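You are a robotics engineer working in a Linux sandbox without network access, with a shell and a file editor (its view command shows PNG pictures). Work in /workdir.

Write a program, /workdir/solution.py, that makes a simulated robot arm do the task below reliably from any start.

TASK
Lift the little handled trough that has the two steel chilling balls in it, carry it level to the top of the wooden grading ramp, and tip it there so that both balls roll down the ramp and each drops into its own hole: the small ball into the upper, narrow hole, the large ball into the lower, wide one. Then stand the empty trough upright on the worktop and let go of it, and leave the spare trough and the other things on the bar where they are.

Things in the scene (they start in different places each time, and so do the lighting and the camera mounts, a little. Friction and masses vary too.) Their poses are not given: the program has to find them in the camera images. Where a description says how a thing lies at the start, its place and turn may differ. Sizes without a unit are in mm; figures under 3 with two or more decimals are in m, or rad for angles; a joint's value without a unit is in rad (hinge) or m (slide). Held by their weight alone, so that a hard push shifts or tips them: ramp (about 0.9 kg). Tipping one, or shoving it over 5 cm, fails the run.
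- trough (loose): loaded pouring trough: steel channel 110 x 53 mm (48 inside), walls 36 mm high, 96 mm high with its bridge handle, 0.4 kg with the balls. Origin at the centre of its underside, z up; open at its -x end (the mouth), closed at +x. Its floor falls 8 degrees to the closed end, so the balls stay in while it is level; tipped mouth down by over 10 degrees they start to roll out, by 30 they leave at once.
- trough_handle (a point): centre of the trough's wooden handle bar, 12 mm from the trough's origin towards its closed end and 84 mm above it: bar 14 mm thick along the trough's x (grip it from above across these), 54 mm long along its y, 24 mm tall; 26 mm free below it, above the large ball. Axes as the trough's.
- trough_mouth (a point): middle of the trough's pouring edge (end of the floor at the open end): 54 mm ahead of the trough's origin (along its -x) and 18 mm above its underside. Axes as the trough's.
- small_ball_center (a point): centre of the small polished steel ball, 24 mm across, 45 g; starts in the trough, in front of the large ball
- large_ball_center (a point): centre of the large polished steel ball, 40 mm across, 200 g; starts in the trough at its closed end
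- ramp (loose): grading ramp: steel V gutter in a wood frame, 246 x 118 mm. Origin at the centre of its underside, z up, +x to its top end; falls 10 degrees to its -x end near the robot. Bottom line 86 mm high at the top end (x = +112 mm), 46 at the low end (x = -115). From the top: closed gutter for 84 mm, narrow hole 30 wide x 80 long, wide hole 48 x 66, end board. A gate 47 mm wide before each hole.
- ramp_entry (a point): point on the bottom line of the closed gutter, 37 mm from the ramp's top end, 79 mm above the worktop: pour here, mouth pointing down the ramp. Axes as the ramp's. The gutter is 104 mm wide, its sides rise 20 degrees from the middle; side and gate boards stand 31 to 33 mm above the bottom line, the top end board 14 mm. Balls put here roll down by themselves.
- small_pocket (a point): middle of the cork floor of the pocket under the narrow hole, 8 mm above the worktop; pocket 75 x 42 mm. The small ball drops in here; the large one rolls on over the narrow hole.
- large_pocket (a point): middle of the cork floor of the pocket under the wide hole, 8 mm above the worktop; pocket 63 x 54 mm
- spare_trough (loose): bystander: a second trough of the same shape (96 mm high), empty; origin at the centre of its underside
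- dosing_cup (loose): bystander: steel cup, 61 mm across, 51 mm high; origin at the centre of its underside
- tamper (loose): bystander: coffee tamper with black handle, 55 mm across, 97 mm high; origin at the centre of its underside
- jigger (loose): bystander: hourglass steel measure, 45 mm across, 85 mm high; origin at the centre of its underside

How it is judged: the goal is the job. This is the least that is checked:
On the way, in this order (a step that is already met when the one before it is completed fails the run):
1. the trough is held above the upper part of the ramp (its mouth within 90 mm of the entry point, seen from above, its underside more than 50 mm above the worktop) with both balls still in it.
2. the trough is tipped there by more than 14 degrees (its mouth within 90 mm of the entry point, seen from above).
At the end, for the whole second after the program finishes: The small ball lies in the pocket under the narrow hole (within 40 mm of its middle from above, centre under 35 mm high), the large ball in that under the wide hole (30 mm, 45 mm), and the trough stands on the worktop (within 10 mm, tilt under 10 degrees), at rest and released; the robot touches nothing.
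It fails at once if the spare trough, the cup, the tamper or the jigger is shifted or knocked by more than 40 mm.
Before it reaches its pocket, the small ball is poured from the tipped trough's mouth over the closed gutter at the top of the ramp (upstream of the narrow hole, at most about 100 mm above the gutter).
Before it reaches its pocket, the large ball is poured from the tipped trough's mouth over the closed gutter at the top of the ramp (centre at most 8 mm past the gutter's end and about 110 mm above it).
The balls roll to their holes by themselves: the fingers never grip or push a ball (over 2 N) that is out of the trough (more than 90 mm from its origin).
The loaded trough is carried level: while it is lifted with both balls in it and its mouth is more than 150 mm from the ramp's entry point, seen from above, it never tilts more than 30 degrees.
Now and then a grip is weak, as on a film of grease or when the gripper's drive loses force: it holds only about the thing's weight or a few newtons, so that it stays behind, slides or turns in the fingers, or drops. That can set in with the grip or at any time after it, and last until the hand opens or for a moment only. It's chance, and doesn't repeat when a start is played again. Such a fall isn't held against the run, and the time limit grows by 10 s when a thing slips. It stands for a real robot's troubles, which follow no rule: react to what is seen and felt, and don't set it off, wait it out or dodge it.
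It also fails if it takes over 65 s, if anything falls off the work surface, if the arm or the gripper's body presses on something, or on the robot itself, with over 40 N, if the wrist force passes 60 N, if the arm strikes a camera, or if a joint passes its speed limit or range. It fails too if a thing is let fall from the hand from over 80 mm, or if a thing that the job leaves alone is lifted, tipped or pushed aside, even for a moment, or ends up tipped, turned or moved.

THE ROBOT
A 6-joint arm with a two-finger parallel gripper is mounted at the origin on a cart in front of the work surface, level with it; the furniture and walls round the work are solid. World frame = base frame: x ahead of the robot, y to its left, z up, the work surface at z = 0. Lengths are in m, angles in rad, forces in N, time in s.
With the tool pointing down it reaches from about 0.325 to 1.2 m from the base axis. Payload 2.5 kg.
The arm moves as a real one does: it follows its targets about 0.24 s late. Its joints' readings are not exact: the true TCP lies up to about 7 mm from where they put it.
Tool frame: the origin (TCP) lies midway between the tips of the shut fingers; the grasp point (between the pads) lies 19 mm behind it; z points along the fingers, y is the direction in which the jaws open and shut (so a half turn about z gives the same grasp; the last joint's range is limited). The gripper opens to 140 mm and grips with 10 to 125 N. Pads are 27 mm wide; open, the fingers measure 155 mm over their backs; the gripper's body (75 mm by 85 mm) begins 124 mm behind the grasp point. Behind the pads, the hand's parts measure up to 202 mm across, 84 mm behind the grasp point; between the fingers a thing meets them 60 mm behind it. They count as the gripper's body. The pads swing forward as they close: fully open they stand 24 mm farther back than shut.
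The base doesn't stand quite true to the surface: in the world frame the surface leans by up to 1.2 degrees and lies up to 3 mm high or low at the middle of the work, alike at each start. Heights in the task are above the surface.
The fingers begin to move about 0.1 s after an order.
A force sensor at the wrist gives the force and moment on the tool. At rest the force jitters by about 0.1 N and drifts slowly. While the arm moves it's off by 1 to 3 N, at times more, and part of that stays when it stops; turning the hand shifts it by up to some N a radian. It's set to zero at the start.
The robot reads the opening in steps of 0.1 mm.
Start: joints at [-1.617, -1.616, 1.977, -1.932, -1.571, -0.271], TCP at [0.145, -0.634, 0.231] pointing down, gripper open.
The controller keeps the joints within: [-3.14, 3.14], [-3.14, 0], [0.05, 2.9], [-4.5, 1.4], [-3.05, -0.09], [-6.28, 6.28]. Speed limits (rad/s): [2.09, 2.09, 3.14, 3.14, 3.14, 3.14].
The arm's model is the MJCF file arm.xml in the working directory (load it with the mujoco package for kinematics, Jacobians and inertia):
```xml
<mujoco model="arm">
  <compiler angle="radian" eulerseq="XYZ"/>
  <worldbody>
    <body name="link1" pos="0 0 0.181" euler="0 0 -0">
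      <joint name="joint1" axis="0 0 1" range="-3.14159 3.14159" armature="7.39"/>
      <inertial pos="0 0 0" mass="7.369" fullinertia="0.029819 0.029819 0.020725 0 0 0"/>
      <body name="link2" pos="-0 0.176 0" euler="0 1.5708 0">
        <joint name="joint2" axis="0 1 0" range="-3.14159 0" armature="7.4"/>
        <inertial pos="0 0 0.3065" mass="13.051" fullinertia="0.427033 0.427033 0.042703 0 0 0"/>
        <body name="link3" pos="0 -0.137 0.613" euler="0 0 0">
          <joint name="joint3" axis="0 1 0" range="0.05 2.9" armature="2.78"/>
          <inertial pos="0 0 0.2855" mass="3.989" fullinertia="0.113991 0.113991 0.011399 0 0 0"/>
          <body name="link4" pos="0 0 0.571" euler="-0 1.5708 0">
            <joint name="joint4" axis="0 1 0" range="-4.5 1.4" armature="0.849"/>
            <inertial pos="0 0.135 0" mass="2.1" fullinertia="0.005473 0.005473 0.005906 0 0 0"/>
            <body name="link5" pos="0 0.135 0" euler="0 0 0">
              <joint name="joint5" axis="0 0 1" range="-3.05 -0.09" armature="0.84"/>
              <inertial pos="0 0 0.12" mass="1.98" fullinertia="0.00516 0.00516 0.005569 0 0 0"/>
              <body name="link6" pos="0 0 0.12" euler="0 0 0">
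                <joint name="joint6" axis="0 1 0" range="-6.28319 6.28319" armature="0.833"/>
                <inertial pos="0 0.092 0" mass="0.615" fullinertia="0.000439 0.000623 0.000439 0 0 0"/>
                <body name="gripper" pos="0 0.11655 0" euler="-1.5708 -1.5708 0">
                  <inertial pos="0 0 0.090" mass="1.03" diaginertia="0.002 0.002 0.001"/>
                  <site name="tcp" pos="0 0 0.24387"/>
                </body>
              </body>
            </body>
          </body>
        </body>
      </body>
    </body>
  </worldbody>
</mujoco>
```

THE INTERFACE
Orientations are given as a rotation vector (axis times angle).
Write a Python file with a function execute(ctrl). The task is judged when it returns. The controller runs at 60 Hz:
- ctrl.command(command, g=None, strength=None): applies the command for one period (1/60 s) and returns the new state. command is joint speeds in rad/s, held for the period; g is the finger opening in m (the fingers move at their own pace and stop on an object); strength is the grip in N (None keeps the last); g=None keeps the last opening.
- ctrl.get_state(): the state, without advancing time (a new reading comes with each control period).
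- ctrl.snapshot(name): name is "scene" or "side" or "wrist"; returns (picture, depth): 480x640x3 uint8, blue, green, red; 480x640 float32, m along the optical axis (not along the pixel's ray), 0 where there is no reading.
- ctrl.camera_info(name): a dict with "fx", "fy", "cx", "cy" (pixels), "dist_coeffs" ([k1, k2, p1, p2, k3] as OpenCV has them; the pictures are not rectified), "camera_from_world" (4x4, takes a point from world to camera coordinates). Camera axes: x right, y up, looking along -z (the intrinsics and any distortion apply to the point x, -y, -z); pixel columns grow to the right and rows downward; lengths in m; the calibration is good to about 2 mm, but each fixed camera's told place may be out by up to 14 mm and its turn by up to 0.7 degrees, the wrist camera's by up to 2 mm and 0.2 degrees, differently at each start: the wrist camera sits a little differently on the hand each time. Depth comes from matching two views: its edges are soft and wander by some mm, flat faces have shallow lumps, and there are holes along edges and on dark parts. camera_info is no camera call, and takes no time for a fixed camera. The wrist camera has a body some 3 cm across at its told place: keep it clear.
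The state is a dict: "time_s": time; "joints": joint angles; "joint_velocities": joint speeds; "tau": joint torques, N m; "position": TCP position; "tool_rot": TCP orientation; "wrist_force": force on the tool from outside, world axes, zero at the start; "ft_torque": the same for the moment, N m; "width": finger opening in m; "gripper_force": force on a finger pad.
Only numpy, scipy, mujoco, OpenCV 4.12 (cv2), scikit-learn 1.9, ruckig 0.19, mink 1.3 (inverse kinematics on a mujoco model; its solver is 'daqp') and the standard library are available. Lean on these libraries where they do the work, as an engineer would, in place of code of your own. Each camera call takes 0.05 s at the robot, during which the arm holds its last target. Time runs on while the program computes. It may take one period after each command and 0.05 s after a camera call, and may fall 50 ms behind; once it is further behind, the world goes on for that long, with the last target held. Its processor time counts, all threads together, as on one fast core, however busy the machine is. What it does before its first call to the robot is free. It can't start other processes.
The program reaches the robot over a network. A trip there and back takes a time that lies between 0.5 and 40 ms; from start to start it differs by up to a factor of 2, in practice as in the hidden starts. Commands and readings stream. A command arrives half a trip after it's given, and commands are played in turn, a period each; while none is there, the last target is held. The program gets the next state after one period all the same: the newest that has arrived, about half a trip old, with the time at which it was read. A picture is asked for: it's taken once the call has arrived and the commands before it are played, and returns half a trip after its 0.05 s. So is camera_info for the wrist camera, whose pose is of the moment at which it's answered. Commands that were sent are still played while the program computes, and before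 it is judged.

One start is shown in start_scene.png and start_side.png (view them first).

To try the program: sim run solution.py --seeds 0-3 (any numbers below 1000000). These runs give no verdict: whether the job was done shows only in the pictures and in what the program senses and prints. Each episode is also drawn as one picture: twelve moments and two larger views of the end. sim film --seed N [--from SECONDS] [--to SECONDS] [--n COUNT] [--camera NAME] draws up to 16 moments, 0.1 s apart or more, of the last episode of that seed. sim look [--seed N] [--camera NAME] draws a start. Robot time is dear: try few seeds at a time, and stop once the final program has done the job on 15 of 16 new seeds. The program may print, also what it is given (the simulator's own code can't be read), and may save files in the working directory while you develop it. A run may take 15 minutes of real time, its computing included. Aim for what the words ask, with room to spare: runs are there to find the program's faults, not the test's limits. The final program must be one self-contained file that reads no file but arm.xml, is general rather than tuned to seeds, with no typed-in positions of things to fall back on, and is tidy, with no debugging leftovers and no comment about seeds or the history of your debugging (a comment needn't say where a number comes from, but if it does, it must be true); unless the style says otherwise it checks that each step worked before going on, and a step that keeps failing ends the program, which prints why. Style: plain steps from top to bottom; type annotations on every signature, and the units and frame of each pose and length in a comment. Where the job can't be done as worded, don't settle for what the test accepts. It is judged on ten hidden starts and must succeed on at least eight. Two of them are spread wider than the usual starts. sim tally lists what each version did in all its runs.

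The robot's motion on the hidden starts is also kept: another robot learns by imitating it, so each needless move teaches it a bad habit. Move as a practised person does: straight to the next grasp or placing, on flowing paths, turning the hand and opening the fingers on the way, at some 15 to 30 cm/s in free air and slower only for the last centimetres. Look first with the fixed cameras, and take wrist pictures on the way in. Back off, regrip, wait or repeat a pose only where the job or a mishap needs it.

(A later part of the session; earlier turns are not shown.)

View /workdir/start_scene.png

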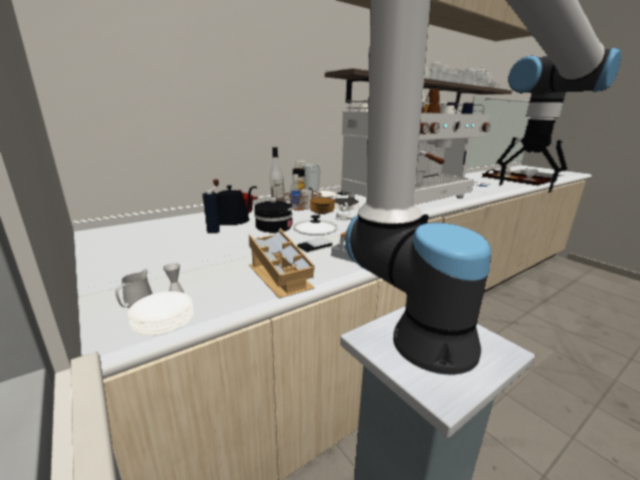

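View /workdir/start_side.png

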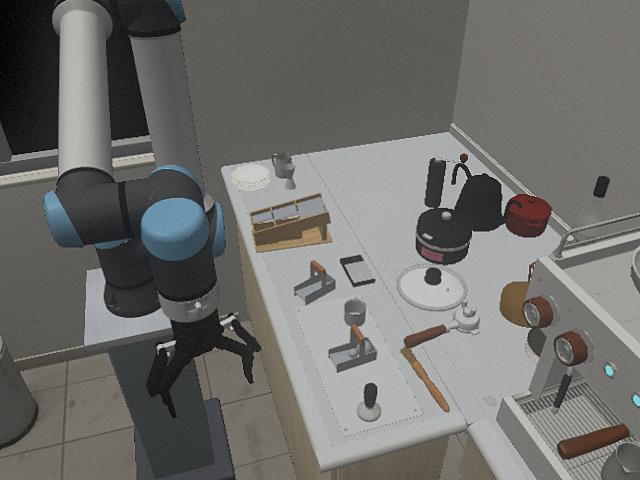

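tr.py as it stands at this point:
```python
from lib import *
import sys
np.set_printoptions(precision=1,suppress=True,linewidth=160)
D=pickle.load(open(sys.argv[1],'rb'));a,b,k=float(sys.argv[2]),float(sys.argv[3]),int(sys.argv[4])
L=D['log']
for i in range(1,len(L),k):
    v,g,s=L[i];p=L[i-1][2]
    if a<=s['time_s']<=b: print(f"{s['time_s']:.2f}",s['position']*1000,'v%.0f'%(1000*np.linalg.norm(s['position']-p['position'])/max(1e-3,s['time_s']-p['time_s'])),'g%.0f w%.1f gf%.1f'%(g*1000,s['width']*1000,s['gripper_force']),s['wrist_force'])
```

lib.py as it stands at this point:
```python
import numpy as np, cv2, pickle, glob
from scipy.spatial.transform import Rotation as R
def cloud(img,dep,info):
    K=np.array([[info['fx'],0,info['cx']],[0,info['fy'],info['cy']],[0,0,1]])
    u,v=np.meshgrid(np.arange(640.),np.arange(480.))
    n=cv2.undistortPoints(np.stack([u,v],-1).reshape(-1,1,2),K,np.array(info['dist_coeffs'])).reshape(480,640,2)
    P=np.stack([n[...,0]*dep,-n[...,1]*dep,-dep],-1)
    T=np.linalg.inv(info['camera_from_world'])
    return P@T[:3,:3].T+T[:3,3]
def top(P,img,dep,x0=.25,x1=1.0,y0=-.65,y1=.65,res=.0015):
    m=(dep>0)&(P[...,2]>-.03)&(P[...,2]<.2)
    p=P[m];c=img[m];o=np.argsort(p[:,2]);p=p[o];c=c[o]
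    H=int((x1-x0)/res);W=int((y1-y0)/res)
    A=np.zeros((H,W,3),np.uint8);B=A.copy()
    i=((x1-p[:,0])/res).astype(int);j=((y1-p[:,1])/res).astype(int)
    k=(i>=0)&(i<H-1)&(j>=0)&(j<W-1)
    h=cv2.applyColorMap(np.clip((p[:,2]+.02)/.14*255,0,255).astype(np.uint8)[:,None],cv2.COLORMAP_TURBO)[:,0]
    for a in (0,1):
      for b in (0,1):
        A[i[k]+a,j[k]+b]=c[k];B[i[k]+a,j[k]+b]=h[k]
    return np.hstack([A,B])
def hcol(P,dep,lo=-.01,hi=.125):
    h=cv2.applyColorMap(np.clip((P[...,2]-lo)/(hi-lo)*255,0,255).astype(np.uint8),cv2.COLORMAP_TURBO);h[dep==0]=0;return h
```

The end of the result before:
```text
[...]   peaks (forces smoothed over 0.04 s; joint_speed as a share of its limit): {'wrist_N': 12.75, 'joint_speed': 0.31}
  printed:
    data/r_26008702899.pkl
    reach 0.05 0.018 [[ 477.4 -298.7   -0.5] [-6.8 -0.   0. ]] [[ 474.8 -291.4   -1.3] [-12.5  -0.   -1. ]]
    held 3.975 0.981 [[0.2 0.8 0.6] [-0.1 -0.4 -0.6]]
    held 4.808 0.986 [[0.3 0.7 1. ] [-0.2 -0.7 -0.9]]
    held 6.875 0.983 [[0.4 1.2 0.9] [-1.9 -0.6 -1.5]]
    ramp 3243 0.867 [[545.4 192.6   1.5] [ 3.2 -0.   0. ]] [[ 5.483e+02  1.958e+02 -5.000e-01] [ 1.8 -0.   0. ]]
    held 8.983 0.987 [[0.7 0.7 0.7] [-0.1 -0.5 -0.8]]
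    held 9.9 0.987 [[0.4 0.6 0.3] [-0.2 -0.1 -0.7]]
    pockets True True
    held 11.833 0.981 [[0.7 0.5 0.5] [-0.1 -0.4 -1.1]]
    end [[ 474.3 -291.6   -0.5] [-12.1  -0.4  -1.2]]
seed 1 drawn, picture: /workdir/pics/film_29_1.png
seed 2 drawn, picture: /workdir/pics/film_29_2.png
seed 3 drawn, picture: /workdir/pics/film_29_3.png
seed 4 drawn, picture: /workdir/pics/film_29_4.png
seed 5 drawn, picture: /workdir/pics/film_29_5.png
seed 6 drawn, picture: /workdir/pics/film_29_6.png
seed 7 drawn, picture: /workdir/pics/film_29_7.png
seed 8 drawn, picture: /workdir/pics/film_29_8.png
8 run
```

```bash
cd /workdir; python tr.py data/r_25974704655.pkl 4.1 4.8 2; python tr.py data/r_25974704655.pkl 11.7 13 1;  echo; python tr.py data/r_26001228082.pkl 3.4 4 2; python tr.py data/r_26001228082.pkl 12.8 13.5 2
cat > last.py <<'E'
from lib import *
import sys
I=[]
for f in sys.argv[2:]:
    D=pickle.load(open(f,'rb'))
    for k in eval(sys.argv[1]):
        n,img,dep,st=D['shots'][k];img=img.copy();cv2.putText(img,f"{f[-9:]} {st['time_s']:.2f}",(5,25),0,.8,(0,0,255),2);I.append(img[:400])
while len(I)%3: I.append(I[0]*0)
cv2.imwrite('m.png',np.vstack([np.hstack(I[i:i+3]) for i in range(0,len(I),3)]))
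E
python last.py 4,5,6 data/r_25974811868.pkl data/r_25974722208.pkl data/r_25974704655.pkl data/r_26005632032.pkl
```

View /workdir/m.png

```text
4.10 [ 511.9 -193.8   58.2] v43 g0 w50.0 gf0.0 [ 0.1 -0.4 -0.4]
4.13 [ 511.9 -193.8   57. ] v33 g0 w50.0 gf0.0 [ 0.5 -0.5 -0.8]
4.17 [ 511.9 -193.8   56.2] v24 g0 w50.0 gf0.0 [ 0.4 -0.3 -0.6]
4.20 [ 511.9 -193.8   55.5] v18 g0 w47.6 gf0.0 [ 1.  -0.4 -0.5]
4.23 [ 511.9 -193.8   55.1] v13 g0 w40.1 gf0.0 [ 0.5 -0.2 -0.4]
4.27 [ 511.9 -193.8   54.7] v11 g0 w31.9 gf0.0 [ 0.7 -0.2 -0.4]
4.30 [ 512.  -193.8   54.4] v8 g0 w23.4 gf0.0 [ 0.3 -0.3 -0.1]
4.33 [ 512.  -193.8   54.2] v6 g0 w15.1 gf0.0 [-0.2 -0.6 -0.5]
4.42 [ 512.2 -194.    54.3] v5 g0 w12.6 gf50.7 [-5.   3.  14.5]
4.45 [ 512.3 -194.1   54.3] v1 g0 w12.6 gf50.9 [-5.9  3.5 16. ]
4.48 [ 512.3 -194.1   54.3] v1 g0 w12.6 gf51.0 [-6.5  4.  17.1]
4.52 [ 512.3 -194.1   54.3] v0 g0 w12.6 gf51.1 [-7.   4.2 17.3]
4.55 [ 512.3 -194.1   54.3] v0 g0 w12.6 gf51.0 [-6.4  3.9 16.2]
4.58 [ 512.3 -194.1   54.3] v2 g0 w12.6 gf50.4 [-4.   2.3 10.8]
4.62 [ 512.2 -194.    54.4] v5 g0 w12.6 gf49.1 [ 0.4 -0.7 -0.2]
4.65 [ 512.  -193.9   54.6] v11 g0 w12.6 gf48.7 [ 0.2 -0.6 -4.1]
4.68 [ 511.8 -193.7   55.2] v21 g0 w12.6 gf48.7 [ 0.1 -0.3 -4.7]
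4.72 [ 511.7 -193.6   56.2] v36 g0 w12.6 gf48.7 [ 0.1  0.2 -5.3]
4.75 [ 511.6 -193.5   57.8] v53 g0 w12.6 gf48.7 [ 0.3 -0.1 -5.2]
4.78 [ 511.6 -193.5   60. ] v71 g0 w12.6 gf48.7 [ 0.  -1.  -5.3]
11.71 [ 512.8 -194.    72.5] v98 g0 w12.6 gf49.6 [ 0.   0.2 -2. ]
11.72 [ 512.7 -194.    70.9] v93 g0 w12.6 gf49.6 [ 0.3  0.3 -2.7]
11.74 [ 512.7 -194.    69.5] v86 g0 w12.6 gf49.6 [ 0.4  0.5 -3.2]
11.76 [ 512.6 -194.    68.1] v83 g0 w12.6 gf49.6 [ 0.3 -0.3 -2.8]
11.78 [ 512.6 -194.    66.8] v78 g0 w12.6 gf49.6 [-0.4 -0.8 -2.6]
11.79 [ 512.6 -194.    65.5] v75 g0 w12.6 gf49.6 [-0.8 -0.1 -2.6]
11.81 [ 512.6 -194.    64.4] v71 g0 w12.6 gf49.6 [-0.9 -0.  -3.2]
11.82 [ 512.6 -194.    63.2] v67 g0 w12.6 gf49.6 [ 0.2 -0.3 -3. ]
11.84 [ 512.6 -194.    62.2] v63 g0 w12.6 gf49.6 [ 0.2  0.2 -3. ]
11.86 [ 512.6 -194.    61.2] v58 g0 w12.6 gf49.6 [ 0.5 -0.2 -3. ]
11.88 [ 512.6 -194.    60.3] v57 g0 w12.6 gf49.6 [ 0.8  0.  -2.3]
11.89 [ 512.6 -194.    59.4] v54 g0 w12.6 gf49.6 [ 1.1 -0.2 -2.3]
11.91 [ 512.5 -194.    58.6] v50 g0 w12.6 gf49.6 [ 0.9 -0.7 -2.2]
11.93 [ 512.5 -194.    57.8] v44 g0 w12.6 gf49.6 [ 0.6 -0.1 -2.1]
11.94 [ 512.5 -194.    57.1] v41 g0 w12.6 gf49.6 [ 0.5  0.3 -2.4]
11.96 [ 512.5 -193.9   56.5] v36 g0 w12.6 gf49.6 [ 0.4  0.2 -3. ]
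11.97 [ 512.5 -193.9   56. ] v33 g0 w12.6 gf49.6 [ 0.2 -0.1 -2.8]
11.99 [ 512.5 -193.9   55.5] v28 g0 w12.6 gf49.6 [ 0.3  0.  -2.8]
12.01 [ 512.5 -193.9   55.1] v25 g0 w12.6 gf49.6 [ 0.4 -0.4 -2.8]
12.03 [ 512.5 -194.    54.8] v21 g0 w12.6 gf52.3 [-10.4   3.1  17.8]
12.04 [ 512.5 -194.1   54.6] v12 g0 w12.6 gf53.8 [-16.1   6.9  33.6]
12.06 [ 512.6 -194.2   54.6] v10 g0 w12.6 gf54.6 [-20.1   9.7  41.6]
12.07 [ 512.7 -194.3   54.6] v8 g0 w12.7 gf55.2 [-22.7  11.5  46.6]
12.09 [ 512.7 -194.4   54.6] v6 g0 w12.7 gf55.7 [-25.3  13.3  51.5]
12.11 [ 512.8 -194.4   54.6] v4 g0 w12.7 gf56.2 [-27.5  14.6  55.7]
12.12 [ 512.8 -194.4   54.6] v4 g0 w12.7 gf56.5 [-29.3  15.6  58.9]

3.42 [ 426.5 -418.6   55.8] v31 g0 w50.0 gf0.0 [ 0.7 -0.6 -0.7]
3.46 [ 426.5 -418.6   54.9] v23 g0 w50.0 gf0.0 [ 0.6 -0.6 -0.5]
3.49 [ 426.5 -418.6   54.3] v17 g0 w44.1 gf0.0 [ 0.8 -0.7 -0.6]
3.52 [ 426.5 -418.6   53.9] v14 g0 w36.0 gf0.0 [ 1.5 -0.2 -0.6]
3.56 [ 426.5 -418.6   53.5] v10 g0 w27.6 gf0.0 [ 1.6 -0.6 -0.1]
3.59 [ 426.6 -418.7   53.3] v7 g0 w19.3 gf0.0 [ 1.1 -0.2 -0.4]
3.62 [ 426.6 -418.7   53.1] v3 g0 w12.7 gf48.4 [-3.9  5.7 13.2]
3.71 [ 426.7 -419.    53.2] v1 g0 w12.6 gf50.9 [-2.3  5.2 14.8]
3.74 [ 426.7 -419.    53.2] v1 g0 w12.6 gf51.0 [-2.8  5.7 16.1]
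3.77 [ 426.8 -419.    53.2] v1 g0 w12.7 gf51.1 [-3.2  6.2 16.7]
3.81 [ 426.8 -419.    53.2] v1 g0 w12.7 gf51.1 [-3.3  6.3 16.7]
3.84 [ 426.8 -419.    53.2] v1 g0 w12.6 gf50.9 [-2.6  4.9 13.7]
3.88 [ 426.7 -418.9   53.3] v3 g0 w12.6 gf49.9 [0.  1.8 5.6]
3.91 [ 426.7 -418.8   53.4] v6 g0 w12.6 gf48.8 [ 1.7 -0.9 -3.6]
3.94 [ 426.5 -418.6   53.7] v15 g0 w12.6 gf48.7 [ 1.2 -0.3 -4.2]
3.98 [ 426.4 -418.4   54.5] v27 g0 w12.6 gf48.7 [ 1.9 -0.3 -4.6]
12.80 [ 426.9 -418.9   65.6] v74 g0 w12.6 gf49.3 [ 2.  -0.5 -1.6]
12.83 [ 426.9 -418.9   63.3] v67 g0 w12.6 gf49.3 [ 2.1 -0.3 -2.1]
12.87 [ 426.8 -418.9   61.2] v61 g0 w12.6 gf49.3 [ 1.8 -0.1 -1.9]
12.90 [ 426.8 -418.9   59.3] v55 g0 w12.6 gf49.3 [ 1.1 -0.3 -2.8]
12.93 [ 426.8 -418.9   57.6] v48 g0 w12.6 gf49.3 [ 1.8 -1.  -2.3]
12.97 [ 426.8 -418.9   56.3] v38 g0 w12.6 gf49.3 [ 1.1 -1.  -2.2]
13.00 [ 426.8 -418.8   55.2] v31 g0 w12.6 gf49.3 [ 0.9 -0.6 -2.1]
13.03 [ 426.8 -418.8   54.3] v24 g0 w12.6 gf49.3 [ 1.  -0.5 -1.8]
13.07 [ 426.8 -418.8   53.7] v18 g0 w12.6 gf51.9 [-5.9  6.9 18. ]
13.10 [ 426.8 -419.1   53.5] v9 g50 w12.7 gf53.4 [-10.3  14.2  33.4]
13.13 [ 426.9 -419.2   53.5] v4 g50 w12.7 gf54.2 [-12.9  17.7  40.3]
13.17 [ 426.9 -419.3   53.5] v2 g50 w12.7 gf54.8 [-14.9  20.4  45.6]
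13.20 [ 427.  -419.3   53.2] v17 g50 w18.6 gf0.0 [ 0.8 -0.1 -1.7]
13.23 [ 427.  -419.2   52.7] v14 g50 w26.8 gf0.0 [ 1.1 -0.3 -0.7]
13.27 [ 426.9 -419.1   52.4] v9 g50 w35.1 gf0.0 [ 1.2 -0.3 -0.6]
13.30 [ 426.9 -419.    52.2] v5 g50 w43.4 gf0.0 [ 1.4 -0.3 -0.2]
13.33 [ 426.9 -419.    52. ] v4 g50 w49.2 gf0.0 [ 1.8 -0.4  0. ]
13.37 [ 426.9 -419.    52. ] v1 g50 w49.9 gf0.0 [ 1.8 -0.5 -0.1]
13.40 [ 426.9 -419.    51.9] v1 g50 w50.0 gf0.0 [ 1.6 -0.4 -0.1]
13.43 [ 426.9 -419.    51.9] v0 g50 w50.0 gf0.0 [ 1.6 -0.6  0.1]
13.47 [ 426.9 -419.    51.9] v1 g50 w50.0 gf0.0 [ 1.7 -0.7  0. ]
13.50 [ 426.9 -419.    51.9] v3 g50 w50.0 gf0.0 [ 1.6 -0.6 -0.2]
```

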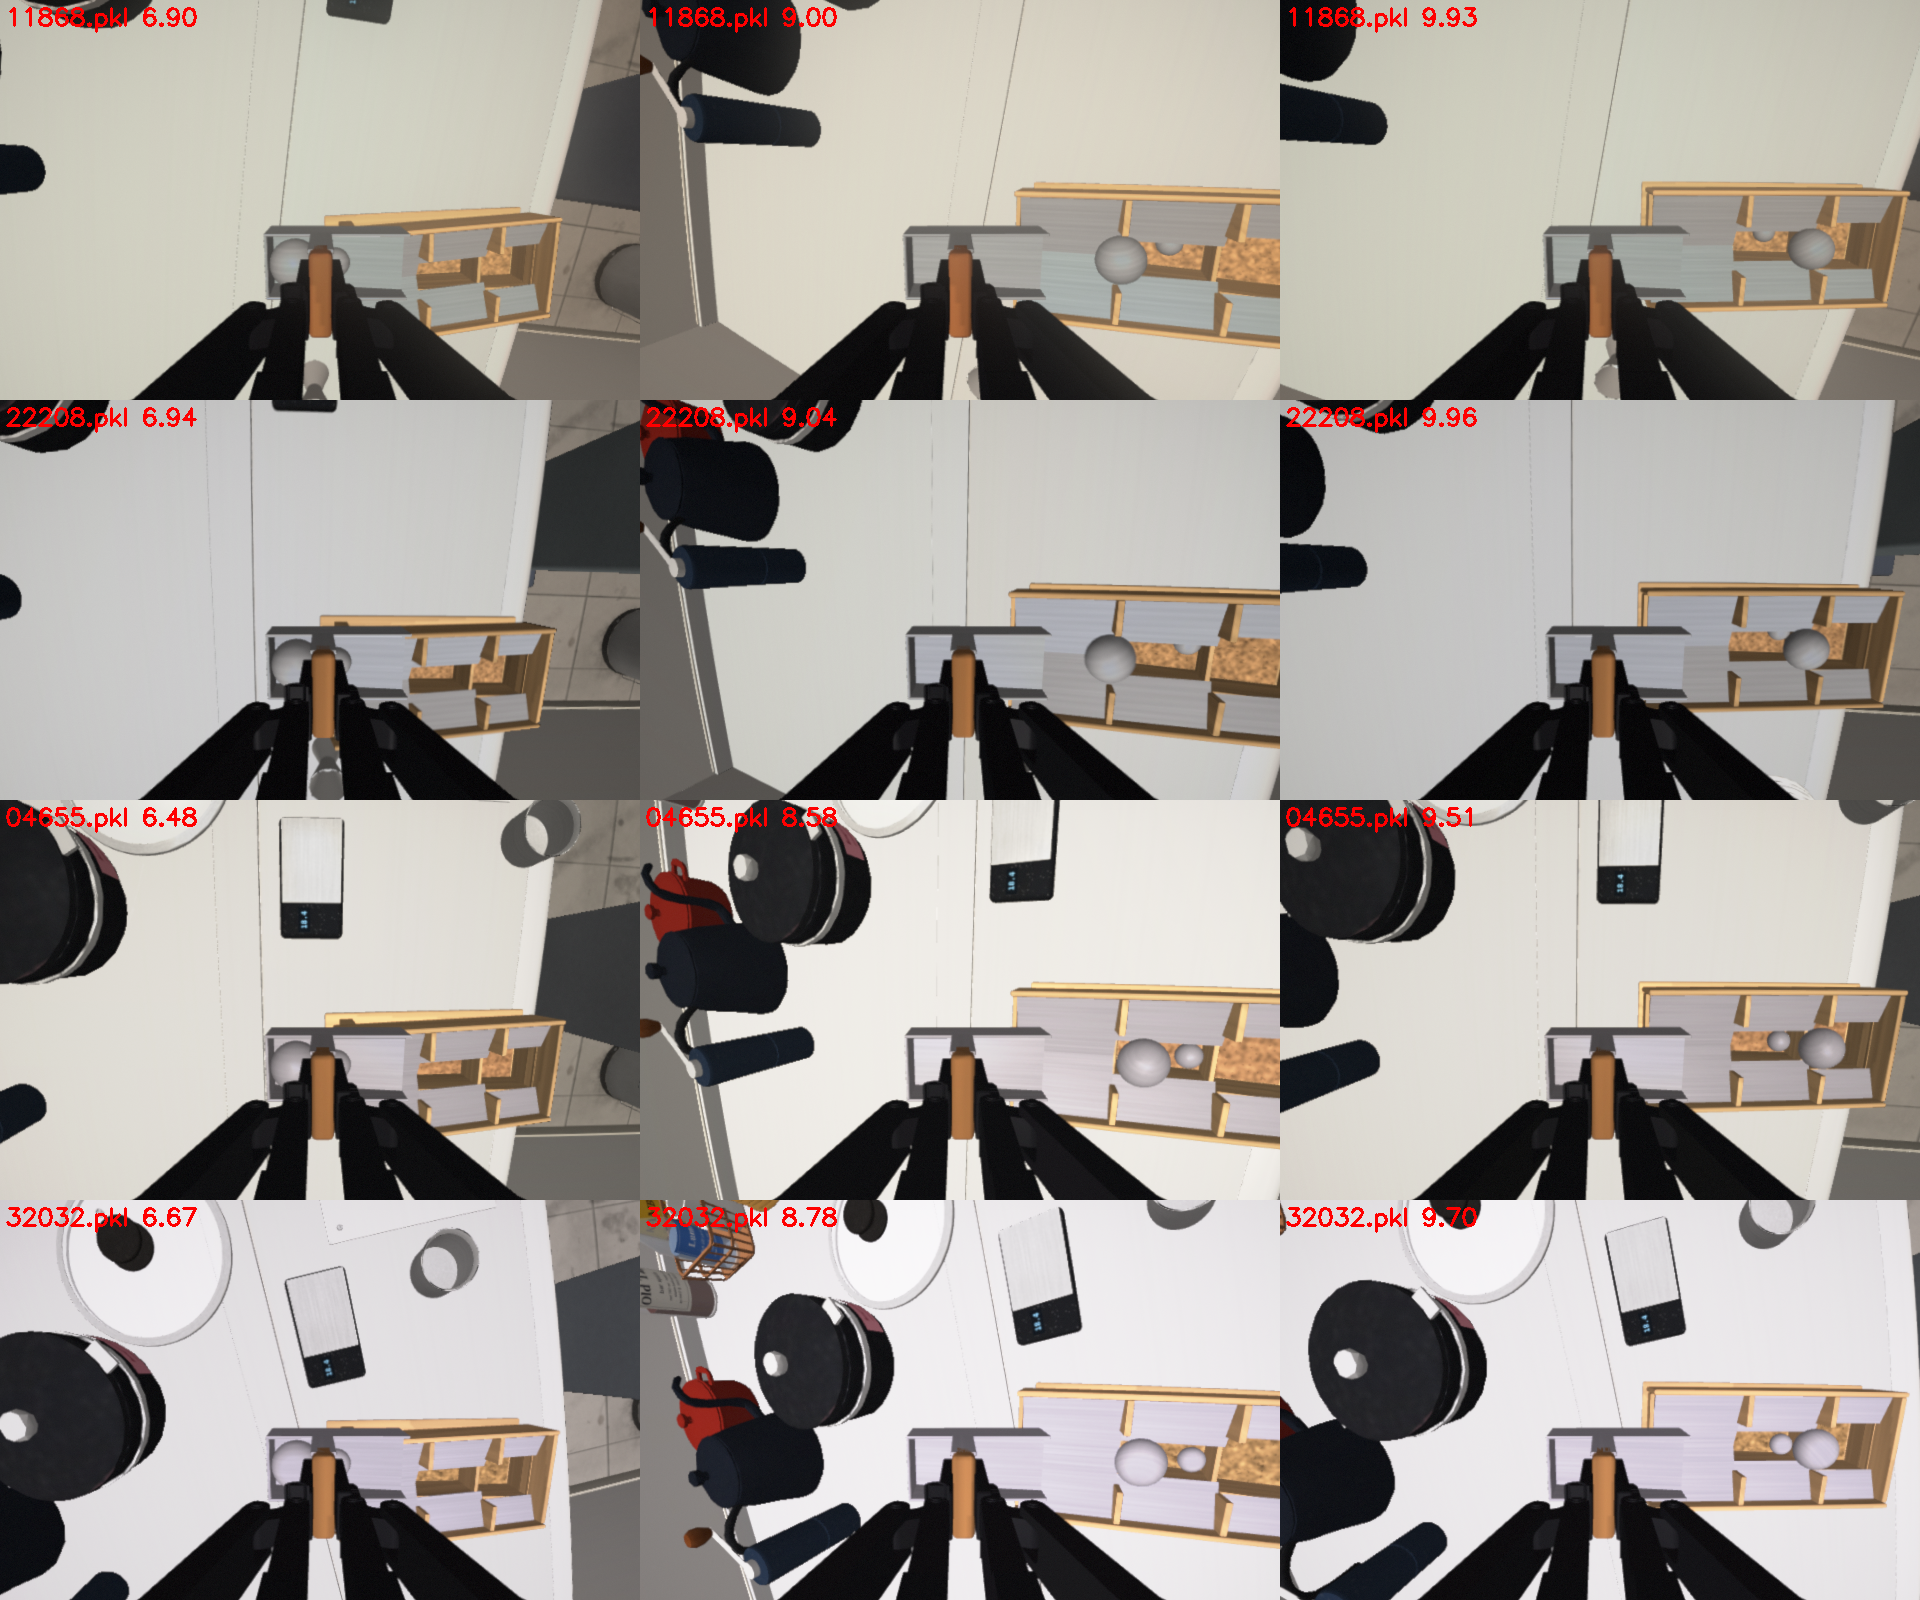

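```bash
cd /workdir; sim film --seed 2 --from 8.2 --to 11.2 --n 16 --camera wrist
```

```text
picture: /workdir/pics/part_0_2.png
```

View /workdir/pics/part_0_2.png

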